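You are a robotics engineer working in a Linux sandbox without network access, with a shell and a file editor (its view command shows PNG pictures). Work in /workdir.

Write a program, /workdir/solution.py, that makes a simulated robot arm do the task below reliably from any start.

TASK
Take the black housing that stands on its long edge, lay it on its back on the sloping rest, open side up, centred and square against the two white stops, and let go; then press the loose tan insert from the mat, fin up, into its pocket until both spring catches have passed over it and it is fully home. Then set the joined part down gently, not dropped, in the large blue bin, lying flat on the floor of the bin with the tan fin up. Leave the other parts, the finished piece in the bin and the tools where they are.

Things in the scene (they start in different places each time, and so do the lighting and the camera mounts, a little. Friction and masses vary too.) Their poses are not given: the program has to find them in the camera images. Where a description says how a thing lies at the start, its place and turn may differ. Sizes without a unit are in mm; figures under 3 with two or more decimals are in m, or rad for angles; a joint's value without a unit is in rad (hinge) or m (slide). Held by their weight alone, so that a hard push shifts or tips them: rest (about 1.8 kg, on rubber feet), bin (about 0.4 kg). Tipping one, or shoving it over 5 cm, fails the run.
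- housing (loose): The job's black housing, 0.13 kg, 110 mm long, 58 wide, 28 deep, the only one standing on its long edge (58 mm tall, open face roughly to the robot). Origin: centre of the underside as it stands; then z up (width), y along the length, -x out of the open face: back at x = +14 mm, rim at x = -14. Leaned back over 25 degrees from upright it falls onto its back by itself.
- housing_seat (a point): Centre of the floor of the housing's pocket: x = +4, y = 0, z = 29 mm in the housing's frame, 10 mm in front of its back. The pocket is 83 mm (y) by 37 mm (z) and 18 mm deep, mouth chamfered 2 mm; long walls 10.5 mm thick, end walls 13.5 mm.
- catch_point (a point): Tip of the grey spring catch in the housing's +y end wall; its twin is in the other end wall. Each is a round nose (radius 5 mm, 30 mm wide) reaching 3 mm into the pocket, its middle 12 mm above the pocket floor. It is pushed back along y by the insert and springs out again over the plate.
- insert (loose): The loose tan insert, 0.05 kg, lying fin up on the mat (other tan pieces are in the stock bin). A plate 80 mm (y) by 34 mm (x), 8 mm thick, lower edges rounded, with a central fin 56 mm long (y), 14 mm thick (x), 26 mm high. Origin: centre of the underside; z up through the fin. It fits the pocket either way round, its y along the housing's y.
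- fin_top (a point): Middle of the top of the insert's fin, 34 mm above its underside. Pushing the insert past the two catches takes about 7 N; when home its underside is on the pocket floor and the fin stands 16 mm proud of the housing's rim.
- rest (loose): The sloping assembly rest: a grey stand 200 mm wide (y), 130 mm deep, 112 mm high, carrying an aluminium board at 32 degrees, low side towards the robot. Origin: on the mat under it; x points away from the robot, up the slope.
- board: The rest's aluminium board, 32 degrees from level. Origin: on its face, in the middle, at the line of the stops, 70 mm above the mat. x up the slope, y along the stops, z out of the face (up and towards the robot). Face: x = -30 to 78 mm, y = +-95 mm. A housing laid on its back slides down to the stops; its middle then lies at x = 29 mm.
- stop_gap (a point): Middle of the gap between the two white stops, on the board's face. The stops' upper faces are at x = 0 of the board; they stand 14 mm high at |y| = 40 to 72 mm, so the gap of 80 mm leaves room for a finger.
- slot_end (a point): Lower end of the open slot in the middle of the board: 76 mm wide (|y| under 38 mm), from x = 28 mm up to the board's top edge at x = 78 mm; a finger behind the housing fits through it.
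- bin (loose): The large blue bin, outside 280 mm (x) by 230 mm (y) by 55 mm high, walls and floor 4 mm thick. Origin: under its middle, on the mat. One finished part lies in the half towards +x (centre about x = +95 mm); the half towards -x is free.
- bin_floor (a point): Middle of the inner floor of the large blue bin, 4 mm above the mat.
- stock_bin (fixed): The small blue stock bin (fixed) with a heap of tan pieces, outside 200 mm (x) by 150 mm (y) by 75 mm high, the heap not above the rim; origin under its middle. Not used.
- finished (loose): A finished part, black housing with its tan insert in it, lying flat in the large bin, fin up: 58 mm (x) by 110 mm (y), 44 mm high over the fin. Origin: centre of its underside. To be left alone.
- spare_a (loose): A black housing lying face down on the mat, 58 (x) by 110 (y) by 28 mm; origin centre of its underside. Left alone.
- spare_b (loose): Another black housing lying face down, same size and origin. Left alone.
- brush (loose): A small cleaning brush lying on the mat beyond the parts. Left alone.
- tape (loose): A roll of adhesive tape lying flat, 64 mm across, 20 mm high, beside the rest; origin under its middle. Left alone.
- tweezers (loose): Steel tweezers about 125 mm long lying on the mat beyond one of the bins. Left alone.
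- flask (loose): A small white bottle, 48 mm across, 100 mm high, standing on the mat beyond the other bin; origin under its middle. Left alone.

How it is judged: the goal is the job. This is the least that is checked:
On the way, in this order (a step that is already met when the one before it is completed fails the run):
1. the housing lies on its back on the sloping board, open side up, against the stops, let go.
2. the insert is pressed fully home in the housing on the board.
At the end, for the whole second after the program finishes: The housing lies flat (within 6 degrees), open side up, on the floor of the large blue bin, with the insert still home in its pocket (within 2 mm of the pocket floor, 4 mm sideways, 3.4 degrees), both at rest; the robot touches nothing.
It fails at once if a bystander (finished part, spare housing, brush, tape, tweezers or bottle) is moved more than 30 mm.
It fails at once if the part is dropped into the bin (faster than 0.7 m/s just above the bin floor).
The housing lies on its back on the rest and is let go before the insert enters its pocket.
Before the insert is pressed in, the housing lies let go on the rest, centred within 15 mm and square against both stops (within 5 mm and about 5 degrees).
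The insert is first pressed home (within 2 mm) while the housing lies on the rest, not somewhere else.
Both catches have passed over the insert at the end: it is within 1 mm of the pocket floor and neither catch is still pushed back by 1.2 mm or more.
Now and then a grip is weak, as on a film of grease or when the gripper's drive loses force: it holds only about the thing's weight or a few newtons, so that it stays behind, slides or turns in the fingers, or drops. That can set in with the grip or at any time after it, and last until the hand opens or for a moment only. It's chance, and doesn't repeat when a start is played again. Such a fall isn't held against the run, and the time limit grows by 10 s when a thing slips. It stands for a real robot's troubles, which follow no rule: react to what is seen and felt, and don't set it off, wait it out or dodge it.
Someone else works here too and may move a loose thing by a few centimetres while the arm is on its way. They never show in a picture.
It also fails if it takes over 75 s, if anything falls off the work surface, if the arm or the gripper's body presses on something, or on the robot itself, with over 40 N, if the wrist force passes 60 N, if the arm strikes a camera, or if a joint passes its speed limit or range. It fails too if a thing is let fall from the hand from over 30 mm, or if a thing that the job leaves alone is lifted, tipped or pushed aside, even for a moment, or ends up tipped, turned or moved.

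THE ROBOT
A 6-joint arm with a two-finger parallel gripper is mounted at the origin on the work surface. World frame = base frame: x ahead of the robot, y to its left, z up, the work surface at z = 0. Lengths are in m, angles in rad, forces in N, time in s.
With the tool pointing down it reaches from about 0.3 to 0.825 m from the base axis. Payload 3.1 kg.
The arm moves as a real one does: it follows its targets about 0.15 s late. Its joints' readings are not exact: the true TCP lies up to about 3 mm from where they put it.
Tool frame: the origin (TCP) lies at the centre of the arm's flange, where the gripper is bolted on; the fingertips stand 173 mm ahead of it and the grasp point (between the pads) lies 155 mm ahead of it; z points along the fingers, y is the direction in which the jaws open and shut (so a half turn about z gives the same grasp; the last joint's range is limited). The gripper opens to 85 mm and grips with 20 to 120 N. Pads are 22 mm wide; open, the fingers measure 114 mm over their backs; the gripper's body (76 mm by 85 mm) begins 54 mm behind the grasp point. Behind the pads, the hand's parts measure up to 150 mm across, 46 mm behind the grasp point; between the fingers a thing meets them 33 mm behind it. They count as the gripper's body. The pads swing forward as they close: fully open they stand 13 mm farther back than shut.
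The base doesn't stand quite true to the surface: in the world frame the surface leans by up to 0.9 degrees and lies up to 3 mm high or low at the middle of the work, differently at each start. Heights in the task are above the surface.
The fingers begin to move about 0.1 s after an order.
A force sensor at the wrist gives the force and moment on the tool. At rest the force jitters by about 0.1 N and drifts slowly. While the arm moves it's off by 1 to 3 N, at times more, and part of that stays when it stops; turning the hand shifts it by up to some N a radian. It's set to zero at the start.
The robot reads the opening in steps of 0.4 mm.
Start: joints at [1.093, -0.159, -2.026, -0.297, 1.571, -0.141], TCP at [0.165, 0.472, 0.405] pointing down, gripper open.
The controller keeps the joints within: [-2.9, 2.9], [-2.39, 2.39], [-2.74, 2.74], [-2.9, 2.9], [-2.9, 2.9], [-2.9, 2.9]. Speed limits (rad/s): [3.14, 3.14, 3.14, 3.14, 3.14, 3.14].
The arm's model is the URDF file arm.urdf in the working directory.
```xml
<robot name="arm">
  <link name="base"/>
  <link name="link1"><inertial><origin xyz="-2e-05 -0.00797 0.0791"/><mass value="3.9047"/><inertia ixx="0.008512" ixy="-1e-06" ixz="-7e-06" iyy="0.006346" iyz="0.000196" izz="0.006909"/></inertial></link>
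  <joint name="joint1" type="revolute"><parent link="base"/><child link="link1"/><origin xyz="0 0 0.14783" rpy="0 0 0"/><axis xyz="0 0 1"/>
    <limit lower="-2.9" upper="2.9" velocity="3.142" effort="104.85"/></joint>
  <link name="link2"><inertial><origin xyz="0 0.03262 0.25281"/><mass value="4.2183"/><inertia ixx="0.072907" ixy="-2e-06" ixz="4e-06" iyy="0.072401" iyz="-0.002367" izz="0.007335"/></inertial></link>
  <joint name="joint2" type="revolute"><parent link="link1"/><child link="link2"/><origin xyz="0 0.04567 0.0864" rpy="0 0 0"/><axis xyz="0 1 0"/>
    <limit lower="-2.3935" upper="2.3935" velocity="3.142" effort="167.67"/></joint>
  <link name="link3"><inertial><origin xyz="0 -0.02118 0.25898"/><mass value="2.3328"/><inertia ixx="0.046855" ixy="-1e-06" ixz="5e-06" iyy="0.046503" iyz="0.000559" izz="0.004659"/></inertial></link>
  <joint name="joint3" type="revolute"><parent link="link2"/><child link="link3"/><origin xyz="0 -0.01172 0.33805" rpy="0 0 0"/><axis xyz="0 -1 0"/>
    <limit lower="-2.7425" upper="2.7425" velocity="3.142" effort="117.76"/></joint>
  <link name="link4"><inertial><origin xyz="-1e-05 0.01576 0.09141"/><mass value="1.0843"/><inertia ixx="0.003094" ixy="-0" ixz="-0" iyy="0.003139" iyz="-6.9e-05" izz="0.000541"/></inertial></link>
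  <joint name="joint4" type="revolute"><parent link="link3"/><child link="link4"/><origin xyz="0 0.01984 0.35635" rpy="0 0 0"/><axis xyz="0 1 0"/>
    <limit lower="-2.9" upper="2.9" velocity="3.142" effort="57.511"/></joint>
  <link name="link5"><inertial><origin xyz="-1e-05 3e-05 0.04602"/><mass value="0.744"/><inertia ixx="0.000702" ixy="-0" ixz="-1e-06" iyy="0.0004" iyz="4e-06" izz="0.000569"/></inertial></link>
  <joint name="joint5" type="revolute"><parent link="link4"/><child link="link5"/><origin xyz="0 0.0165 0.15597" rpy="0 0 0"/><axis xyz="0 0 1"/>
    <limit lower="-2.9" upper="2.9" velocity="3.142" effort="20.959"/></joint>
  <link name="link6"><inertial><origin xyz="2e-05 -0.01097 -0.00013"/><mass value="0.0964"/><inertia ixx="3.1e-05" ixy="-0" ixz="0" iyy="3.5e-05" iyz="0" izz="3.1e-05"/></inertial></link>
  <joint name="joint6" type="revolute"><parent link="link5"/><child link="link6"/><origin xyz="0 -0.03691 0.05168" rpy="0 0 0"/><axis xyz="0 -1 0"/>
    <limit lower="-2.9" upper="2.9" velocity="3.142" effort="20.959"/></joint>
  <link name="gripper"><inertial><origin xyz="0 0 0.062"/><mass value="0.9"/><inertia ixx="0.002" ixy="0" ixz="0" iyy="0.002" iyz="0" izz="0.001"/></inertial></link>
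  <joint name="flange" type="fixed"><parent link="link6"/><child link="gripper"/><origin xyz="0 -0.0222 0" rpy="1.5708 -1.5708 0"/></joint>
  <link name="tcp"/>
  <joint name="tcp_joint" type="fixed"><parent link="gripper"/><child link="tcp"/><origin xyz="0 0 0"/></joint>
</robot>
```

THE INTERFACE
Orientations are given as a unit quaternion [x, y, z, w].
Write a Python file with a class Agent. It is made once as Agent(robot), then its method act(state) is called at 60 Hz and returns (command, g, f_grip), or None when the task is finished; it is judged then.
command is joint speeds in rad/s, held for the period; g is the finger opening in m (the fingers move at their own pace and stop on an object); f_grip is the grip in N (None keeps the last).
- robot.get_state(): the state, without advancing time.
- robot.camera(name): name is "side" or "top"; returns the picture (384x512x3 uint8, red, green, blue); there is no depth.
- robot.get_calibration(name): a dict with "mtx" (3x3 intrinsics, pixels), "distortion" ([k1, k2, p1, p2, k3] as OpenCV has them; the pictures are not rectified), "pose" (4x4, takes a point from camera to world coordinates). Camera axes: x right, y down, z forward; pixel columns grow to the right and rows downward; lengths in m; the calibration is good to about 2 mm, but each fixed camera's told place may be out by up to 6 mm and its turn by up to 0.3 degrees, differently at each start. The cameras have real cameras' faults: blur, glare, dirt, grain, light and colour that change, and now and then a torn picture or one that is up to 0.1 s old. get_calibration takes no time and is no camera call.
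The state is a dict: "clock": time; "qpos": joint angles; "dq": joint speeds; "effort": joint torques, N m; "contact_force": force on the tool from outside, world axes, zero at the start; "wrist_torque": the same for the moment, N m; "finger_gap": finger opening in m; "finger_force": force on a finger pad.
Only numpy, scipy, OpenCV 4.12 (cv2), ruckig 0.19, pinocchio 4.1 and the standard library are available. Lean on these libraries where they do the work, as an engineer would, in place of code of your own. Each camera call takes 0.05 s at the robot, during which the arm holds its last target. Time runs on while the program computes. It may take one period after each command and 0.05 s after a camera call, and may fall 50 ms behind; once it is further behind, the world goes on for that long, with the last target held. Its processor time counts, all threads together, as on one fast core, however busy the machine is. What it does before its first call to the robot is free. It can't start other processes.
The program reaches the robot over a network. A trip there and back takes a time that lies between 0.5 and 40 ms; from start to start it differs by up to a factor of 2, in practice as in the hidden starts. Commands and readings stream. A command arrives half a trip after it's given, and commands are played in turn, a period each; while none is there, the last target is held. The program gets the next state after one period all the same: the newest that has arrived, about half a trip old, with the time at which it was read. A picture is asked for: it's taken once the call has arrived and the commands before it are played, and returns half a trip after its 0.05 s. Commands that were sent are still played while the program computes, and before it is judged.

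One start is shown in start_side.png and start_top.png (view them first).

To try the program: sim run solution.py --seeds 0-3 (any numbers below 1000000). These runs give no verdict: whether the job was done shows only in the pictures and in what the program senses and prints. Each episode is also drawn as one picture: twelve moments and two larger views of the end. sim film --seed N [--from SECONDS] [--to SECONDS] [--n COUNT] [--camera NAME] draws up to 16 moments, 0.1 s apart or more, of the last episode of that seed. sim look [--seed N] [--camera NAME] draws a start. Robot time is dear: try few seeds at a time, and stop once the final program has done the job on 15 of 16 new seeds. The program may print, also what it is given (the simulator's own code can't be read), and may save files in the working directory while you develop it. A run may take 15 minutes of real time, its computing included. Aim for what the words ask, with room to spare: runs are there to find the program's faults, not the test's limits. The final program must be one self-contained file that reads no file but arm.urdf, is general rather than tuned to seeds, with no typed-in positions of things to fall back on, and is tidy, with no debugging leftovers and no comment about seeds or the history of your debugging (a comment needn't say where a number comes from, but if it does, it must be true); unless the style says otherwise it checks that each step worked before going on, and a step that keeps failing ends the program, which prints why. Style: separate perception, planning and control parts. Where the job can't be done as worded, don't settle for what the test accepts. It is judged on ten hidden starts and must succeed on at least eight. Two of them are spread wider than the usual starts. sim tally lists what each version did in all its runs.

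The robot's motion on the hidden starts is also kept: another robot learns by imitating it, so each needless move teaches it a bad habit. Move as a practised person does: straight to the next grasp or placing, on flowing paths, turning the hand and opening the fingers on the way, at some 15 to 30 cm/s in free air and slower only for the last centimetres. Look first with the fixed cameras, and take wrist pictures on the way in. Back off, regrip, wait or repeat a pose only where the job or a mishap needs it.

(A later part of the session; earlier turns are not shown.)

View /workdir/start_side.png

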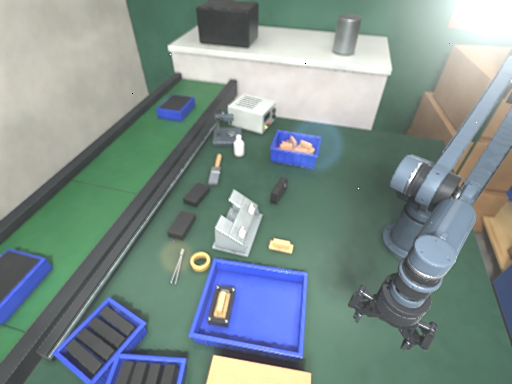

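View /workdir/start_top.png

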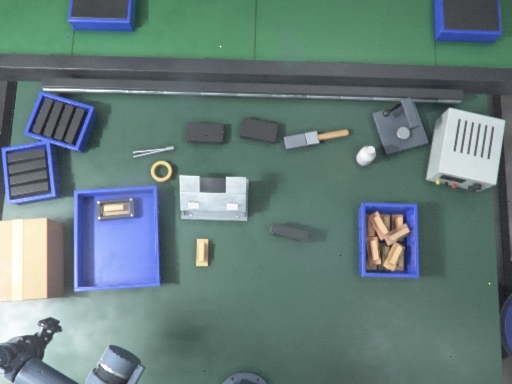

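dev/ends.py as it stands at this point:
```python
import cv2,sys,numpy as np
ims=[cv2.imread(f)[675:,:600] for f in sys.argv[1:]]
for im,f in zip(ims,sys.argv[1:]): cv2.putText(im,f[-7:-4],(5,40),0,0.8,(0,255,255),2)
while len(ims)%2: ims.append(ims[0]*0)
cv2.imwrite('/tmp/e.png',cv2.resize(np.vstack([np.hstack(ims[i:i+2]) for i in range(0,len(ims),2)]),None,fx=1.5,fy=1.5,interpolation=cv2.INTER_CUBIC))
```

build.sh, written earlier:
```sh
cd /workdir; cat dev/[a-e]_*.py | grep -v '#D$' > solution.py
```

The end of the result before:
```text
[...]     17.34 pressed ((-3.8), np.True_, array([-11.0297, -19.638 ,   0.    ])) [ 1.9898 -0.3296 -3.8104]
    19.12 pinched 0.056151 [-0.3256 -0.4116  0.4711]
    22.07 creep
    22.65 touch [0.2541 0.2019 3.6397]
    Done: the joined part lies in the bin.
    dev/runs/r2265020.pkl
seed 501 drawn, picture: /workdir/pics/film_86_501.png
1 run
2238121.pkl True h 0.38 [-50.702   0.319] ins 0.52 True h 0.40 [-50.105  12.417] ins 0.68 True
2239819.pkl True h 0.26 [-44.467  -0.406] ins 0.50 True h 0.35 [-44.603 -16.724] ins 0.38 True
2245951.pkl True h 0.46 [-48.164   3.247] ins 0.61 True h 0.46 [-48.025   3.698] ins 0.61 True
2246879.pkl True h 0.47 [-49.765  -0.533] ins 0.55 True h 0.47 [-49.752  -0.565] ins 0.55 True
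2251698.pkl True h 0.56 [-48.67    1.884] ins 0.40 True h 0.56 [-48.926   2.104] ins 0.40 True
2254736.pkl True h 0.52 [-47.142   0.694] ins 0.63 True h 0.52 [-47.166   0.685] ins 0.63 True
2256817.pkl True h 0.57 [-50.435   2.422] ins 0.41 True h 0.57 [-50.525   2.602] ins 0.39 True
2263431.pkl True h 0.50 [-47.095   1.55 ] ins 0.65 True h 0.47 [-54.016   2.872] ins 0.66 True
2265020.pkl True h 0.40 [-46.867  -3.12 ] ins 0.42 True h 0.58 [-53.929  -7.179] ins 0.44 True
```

```bash
cd /workdir; bash dev/build.sh; md5sum solution.py; sim run solution.py --seeds 600-603 | grep -v drawn; python dev/ends.py pics/film_*_60[0-3].png
```

View /tmp/e.png

```text
54afe46b84606c4246566662719ccd77  solution.py
seed 600: ran (25.21 s, 1.13 s of it while the program computed)
  peaks (forces smoothed over 0.04 s; joint_speed as a share of its limit): {'wrist_N': 18.69, 'joint_speed': 0.49}
  printed:
    Done: the joined part lies in the bin.
seed 601: ran (25.72 s, 1.17 s of it while the program computed)
  peaks (forces smoothed over 0.04 s; joint_speed as a share of its limit): {'wrist_N': 18.59, 'joint_speed': 0.45}
  printed:
    Done: the joined part lies in the bin.
seed 602: ran (23.82 s, 1.07 s of it while the program computed)
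  peaks (forces smoothed over 0.04 s; joint_speed as a share of its limit): {'wrist_N': 16.78, 'joint_speed': 0.42}
  printed:
    Done: the joined part lies in the bin.
seed 603: ran (25.11 s, 1.21 s of it while the program computed)
  peaks (forces smoothed over 0.04 s; joint_speed as a share of its limit): {'wrist_N': 16.08, 'joint_speed': 0.45}
  printed:
    Done: the joined part lies in the bin.
4 run
```

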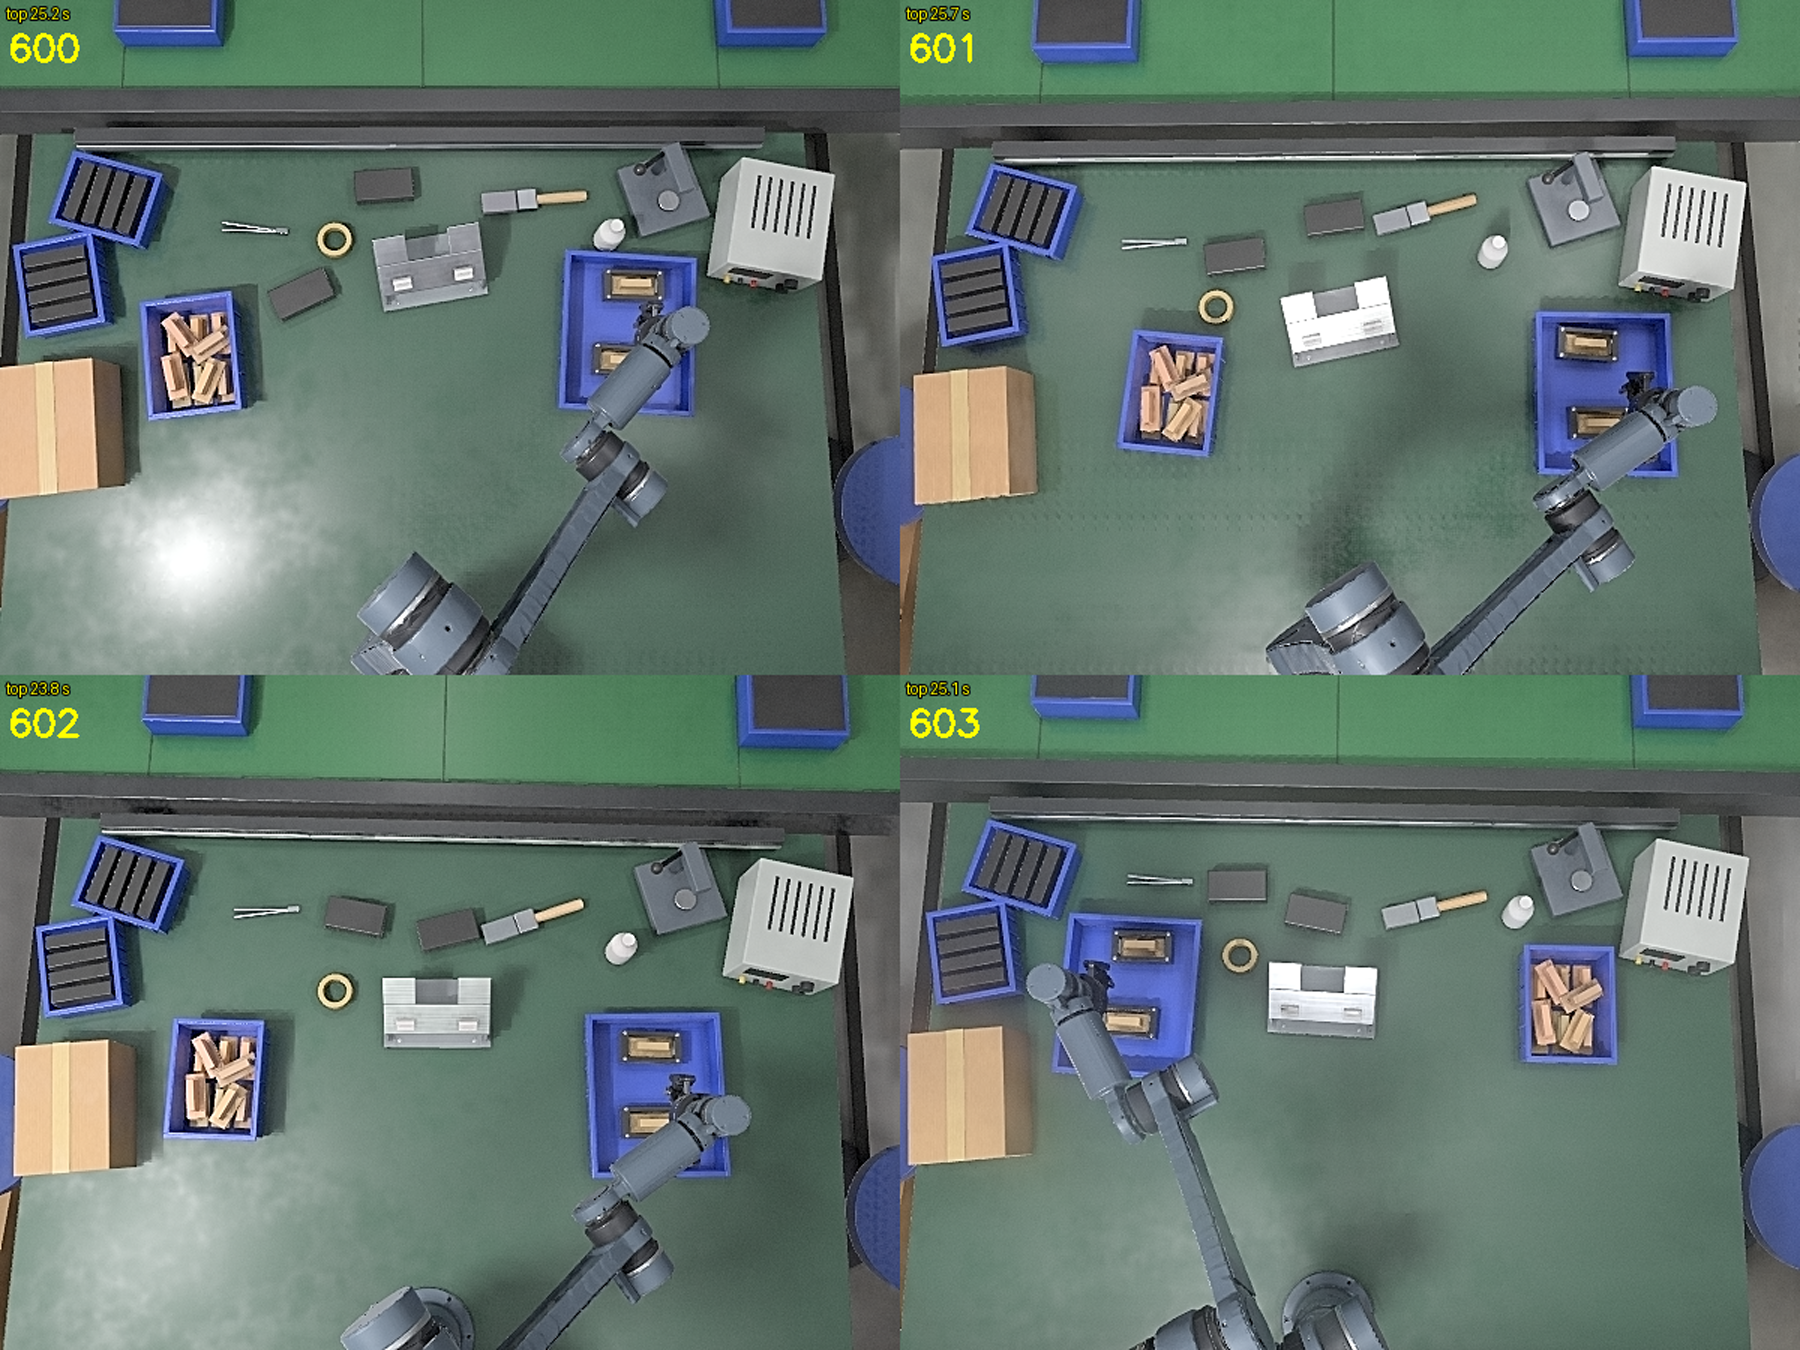

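```bash
cd /workdir; sim run solution.py --seeds 604-607 | grep -v drawn; python dev/ends.py pics/film_*_60[4-7].png
```

View /tmp/e.png

```text
seed 604: ran (27.59 s, 1.52 s of it while the program computed)
  peaks (forces smoothed over 0.04 s; joint_speed as a share of its limit): {'wrist_N': 18.03, 'joint_speed': 0.49}; upsets: ['housing was moved 19 mm at 3.8 s']
  printed:
    Done: the joined part lies in the bin.
seed 605: ran (26.13 s, 1.25 s of it while the program computed)
  peaks (forces smoothed over 0.04 s; joint_speed as a share of its limit): {'wrist_N': 16.41, 'joint_speed': 0.47}
  printed:
    Done: the joined part lies in the bin.
seed 606: ran (26.27 s, 1.25 s of it while the program computed)
  peaks (forces smoothed over 0.04 s; joint_speed as a share of its limit): {'wrist_N': 19.28, 'joint_speed': 0.49}; upsets: ['housing was moved 31 mm at 3.0 s']
  printed:
    Done: the joined part lies in the bin.
seed 607: ran (26.43 s, 1.61 s of it while the program computed)
  peaks (forces smoothed over 0.04 s; joint_speed as a share of its limit): {'wrist_N': 18.15, 'joint_speed': 0.6}; upsets: ['housing was moved 21 mm at 2.5 s']
  printed:
    Done: the joined part lies in the bin.
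4 run
```

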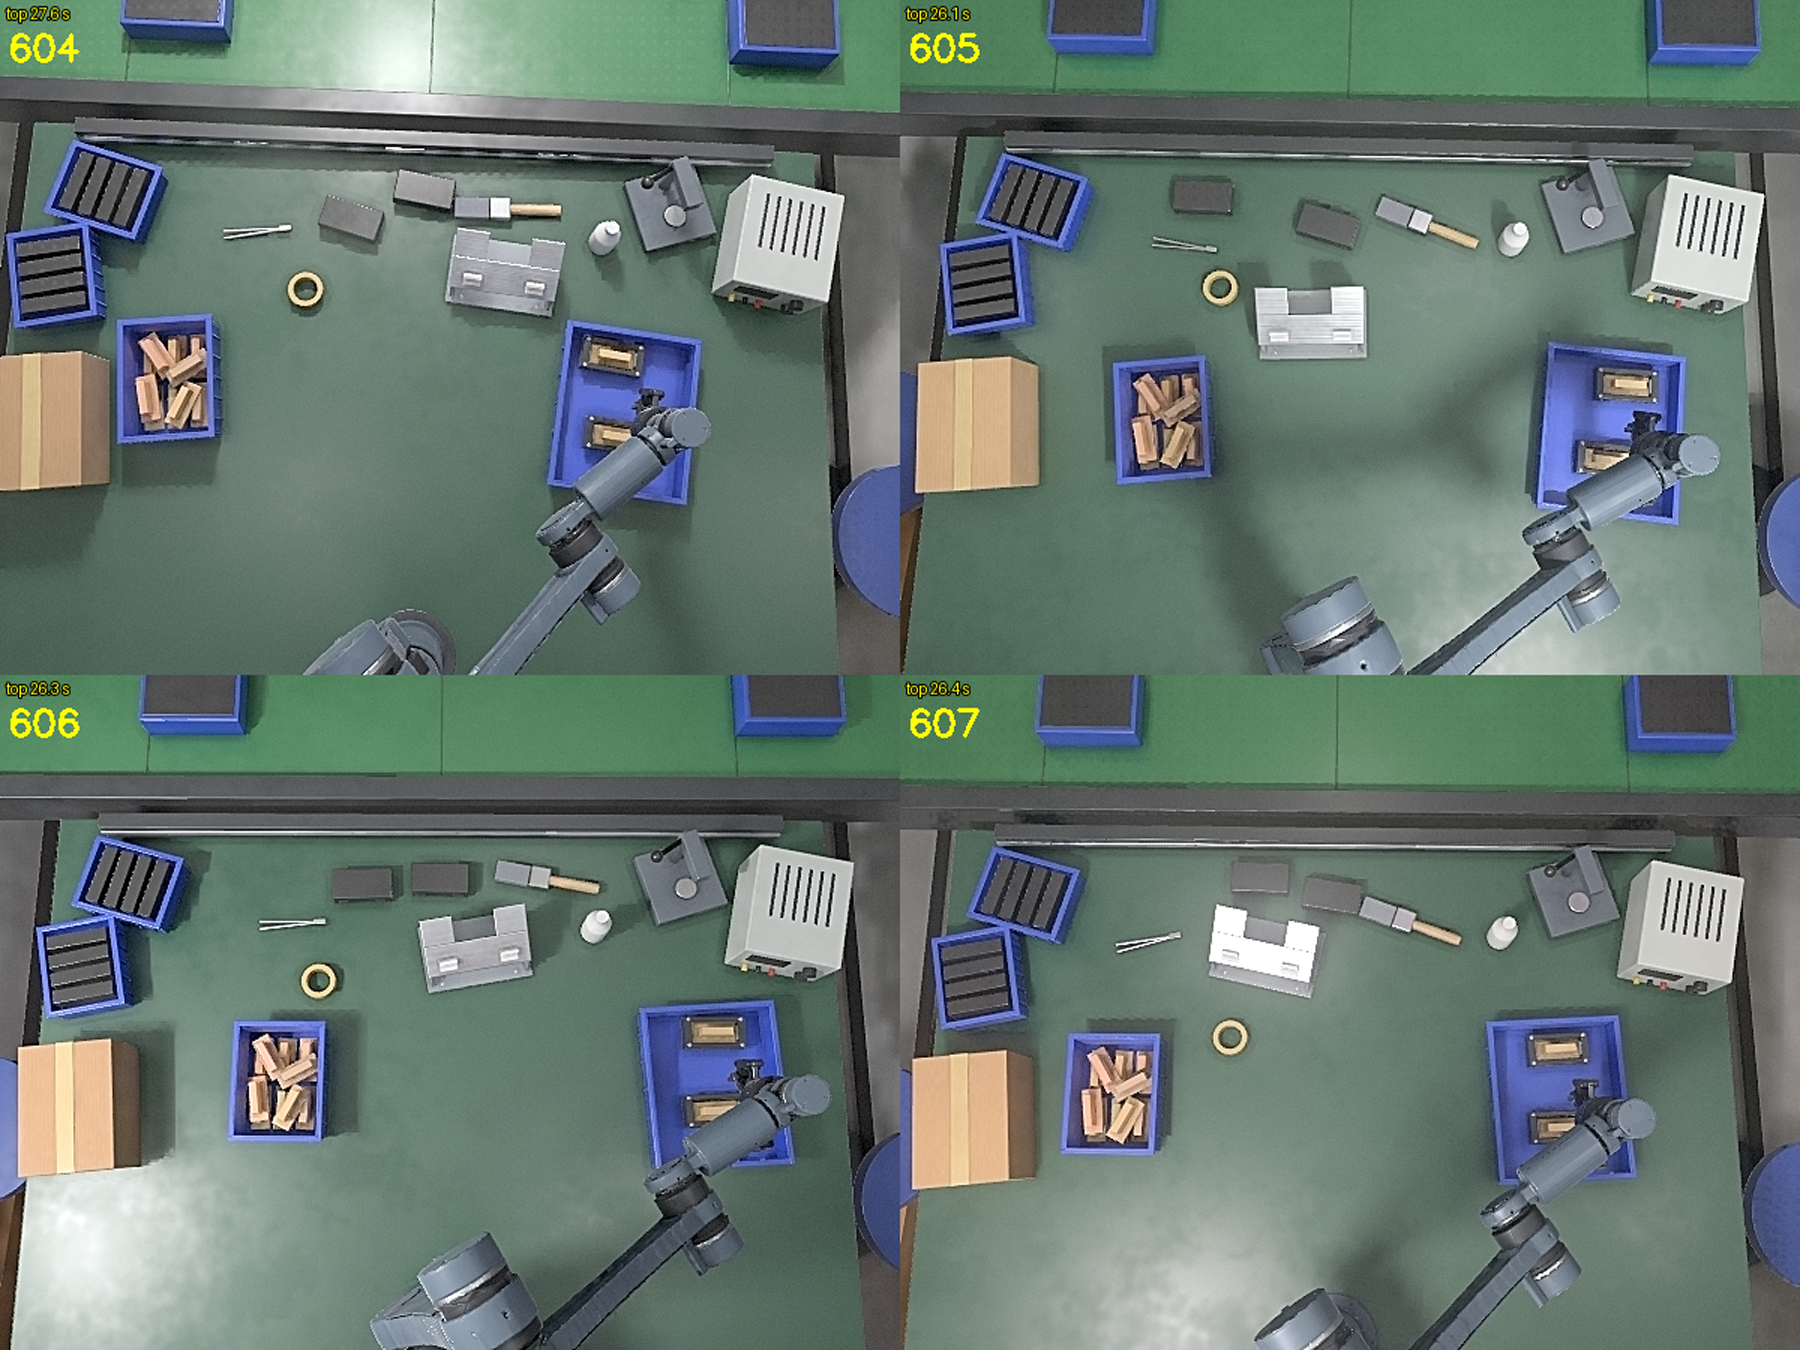

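```bash
cd /workdir; sim run solution.py --seeds 608-611 | grep -v drawn; python dev/ends.py pics/film_*_60[89].png pics/film_*_61[01].png
```

View /tmp/e.png

```text
seed 608: ran (24.19 s, 1.17 s of it while the program computed)
  peaks (forces smoothed over 0.04 s; joint_speed as a share of its limit): {'wrist_N': 19.59, 'joint_speed': 0.47}; upsets: ['housing was moved 16 mm at 2.3 s']
  printed:
    Done: the joined part lies in the bin.
seed 609: ran (29.62 s, 1.3 s of it while the program computed)
  peaks (forces smoothed over 0.04 s; joint_speed as a share of its limit): {'wrist_N': 18.4, 'joint_speed': 0.49}; upsets: ['housing was moved 28 mm at 3.3 s']
  printed:
    At 13.9 s: the grip went weak.
    At 13.9 s: the part did not touch down where it should.
    Done: the joined part lies in the bin.
seed 610: ran (24.2 s, 1.07 s of it while the program computed)
  peaks (forces smoothed over 0.04 s; joint_speed as a share of its limit): {'wrist_N': 17.68, 'joint_speed': 0.48}
  printed:
    Done: the joined part lies in the bin.
seed 611: ran (36.76 s, 1.06 s of it while the program computed)
  peaks (forces smoothed over 0.04 s; joint_speed as a share of its limit): {'wrist_N': 17.82, 'joint_speed': 0.45}
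  printed:
    At 6.0 s: the grip went weak.
    At 6.1 s: the part did not touch down where it should.
    At 25.5 s: the insert is not yet felt to be home; pushing on it.
    Done: the joined part lies in the bin.
4 run
```

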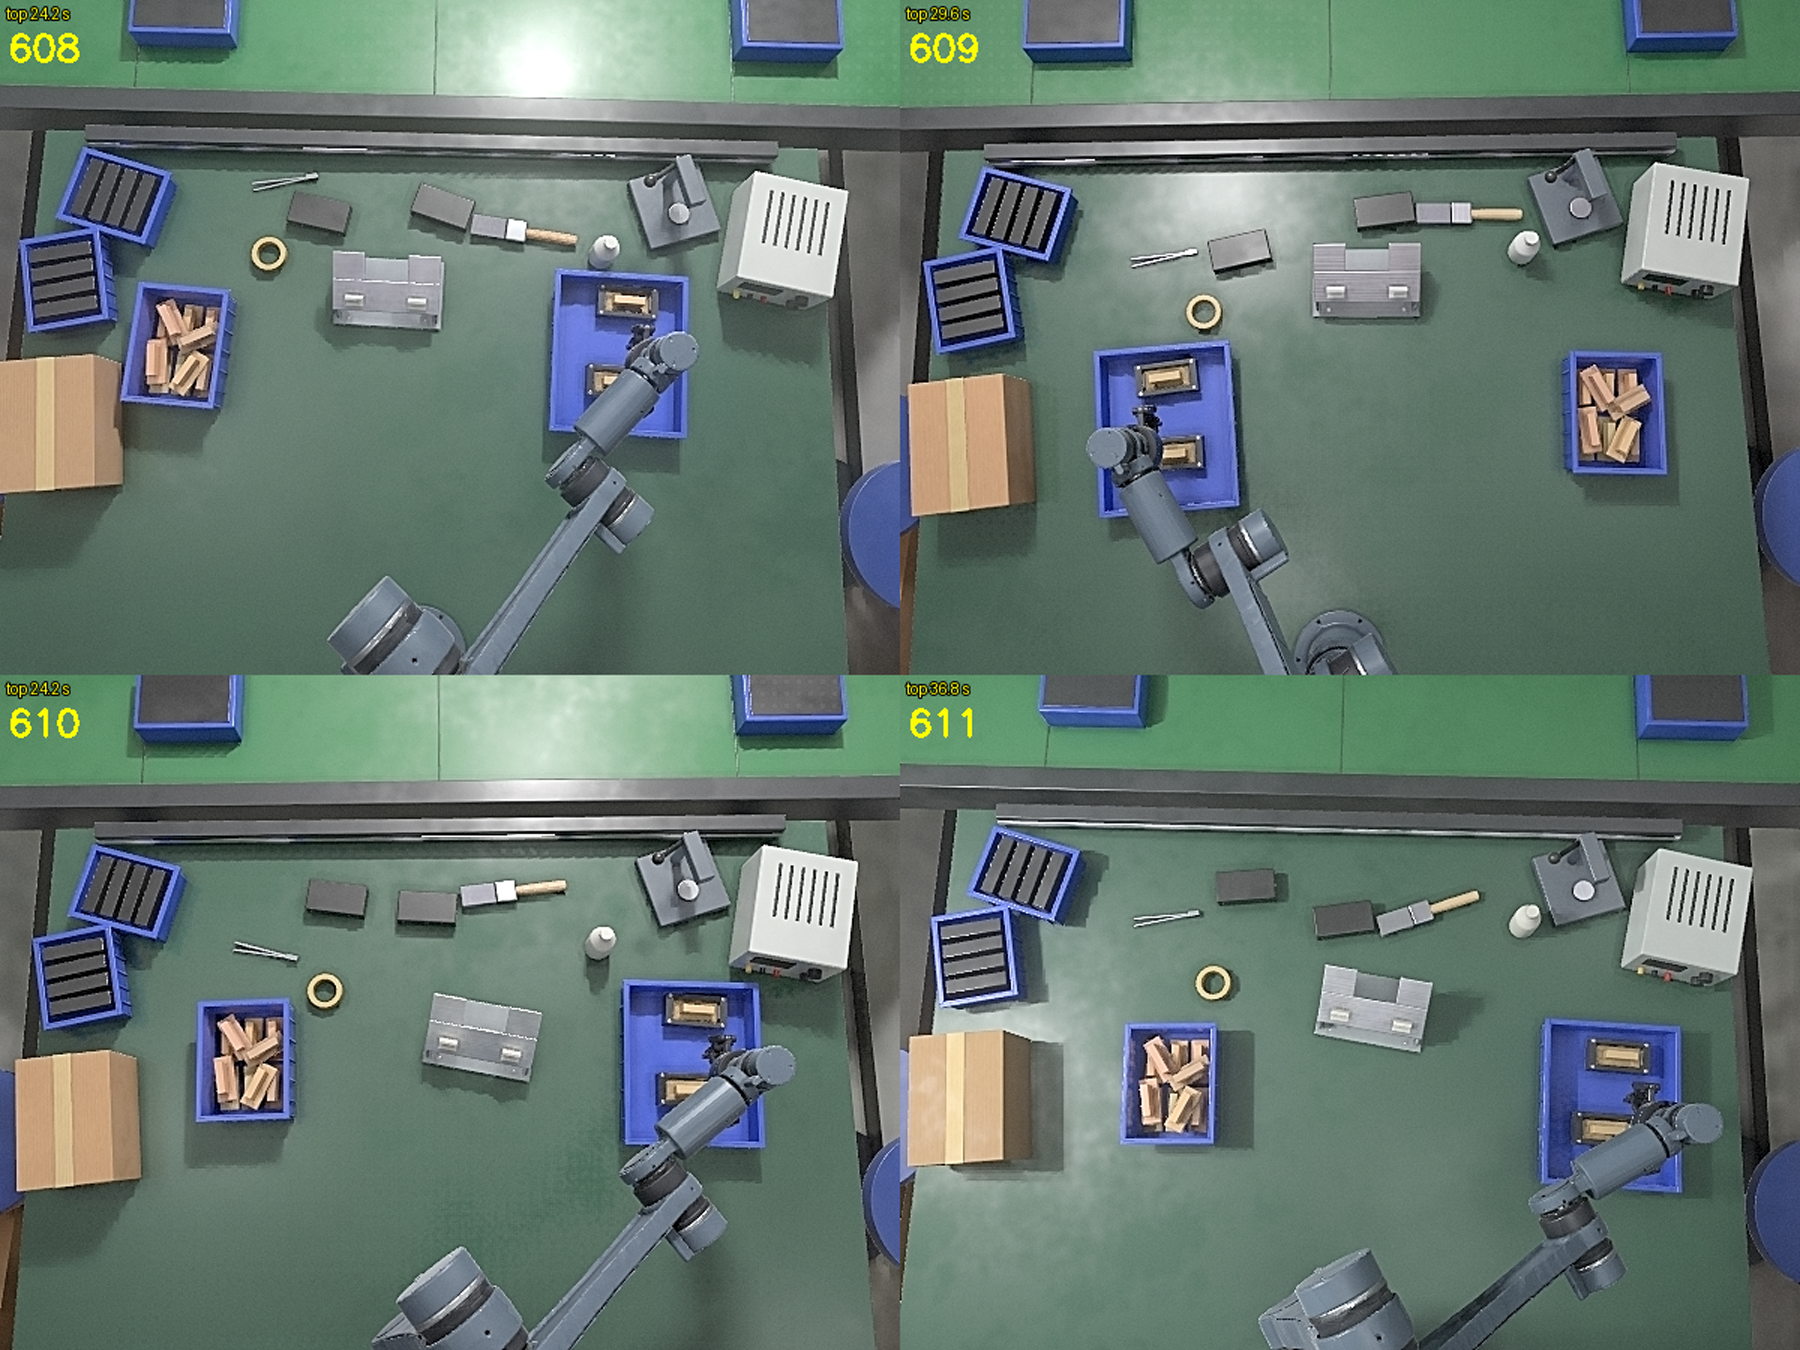

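```bash
cd /workdir; sim run solution.py --seeds 612-615 | grep -v drawn; python dev/ends.py pics/film_*_61[2-5].png; sim tally | tail -3; md5sum solution.py; python - <<'E'
import cv2,glob,numpy as np
im=cv2.imread(glob.glob('/workdir/pics/film_*_611.png')[0])
a=cv2.resize(im[675+220:675+360,410:550],None,fx=5,fy=5,interpolation=cv2.INTER_CUBIC);b=cv2.resize(im[675+110:675+250,860:1000],None,fx=5,fy=5,interpolation=cv2.INTER_CUBIC)
cv2.imwrite('/tmp/k.png',np.vstack([np.hstack([a,b]),cv2.resize(im[:675],(1400,788))]))
E
```

View /tmp/e.png

View /tmp/k.png

```text
seed 612: ran (26.03 s, 1.03 s of it while the program computed)
  peaks (forces smoothed over 0.04 s; joint_speed as a share of its limit): {'wrist_N': 18.78, 'joint_speed': 0.44}
  printed:
    Done: the joined part lies in the bin.
seed 613: ran (25.32 s, 0.7 s of it while the program computed)
  peaks (forces smoothed over 0.04 s; joint_speed as a share of its limit): {'wrist_N': 18.85, 'joint_speed': 0.42}
  printed:
    Done: the joined part lies in the bin.
seed 614: stopped at 2.62 s: the force at the wrist passed 60 N (2.62 s, 0.99 s of it while the program computed)
  peaks (forces smoothed over 0.04 s; joint_speed as a share of its limit): {'wrist_N': 60.84, 'joint_speed': 0.37}
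  printed:
    At 2.6 s: the hand bumped into something.
    At 2.6 s: the hand bumped into something.
seed 615: ran (25.92 s, 1.41 s of it while the program computed)
  peaks (forces smoothed over 0.04 s; joint_speed as a share of its limit): {'wrist_N': 19.21, 'joint_speed': 0.47}; upsets: ['housing was moved 25 mm at 2.1 s']
  printed:
    Done: the joined part lies in the bin.
4 run
version 31, solution.py: 4 runs, on seeds 500-503; peak wrist force 21 N, highest fall 1 mm, largest shift of a thing to be left alone 0 mm
version 32, dev/trial.py: 1 runs, on seeds 501; peak wrist force 20 N, highest fall 1 mm, largest shift of a thing to be left alone 0 mm
version 33, solution.py as it stands: 16 runs, on seeds 600-615; peak wrist force 61 N, highest fall 1 mm, largest shift of a thing to be left alone 0 mm
54afe46b84606c4246566662719ccd77  solution.py
```

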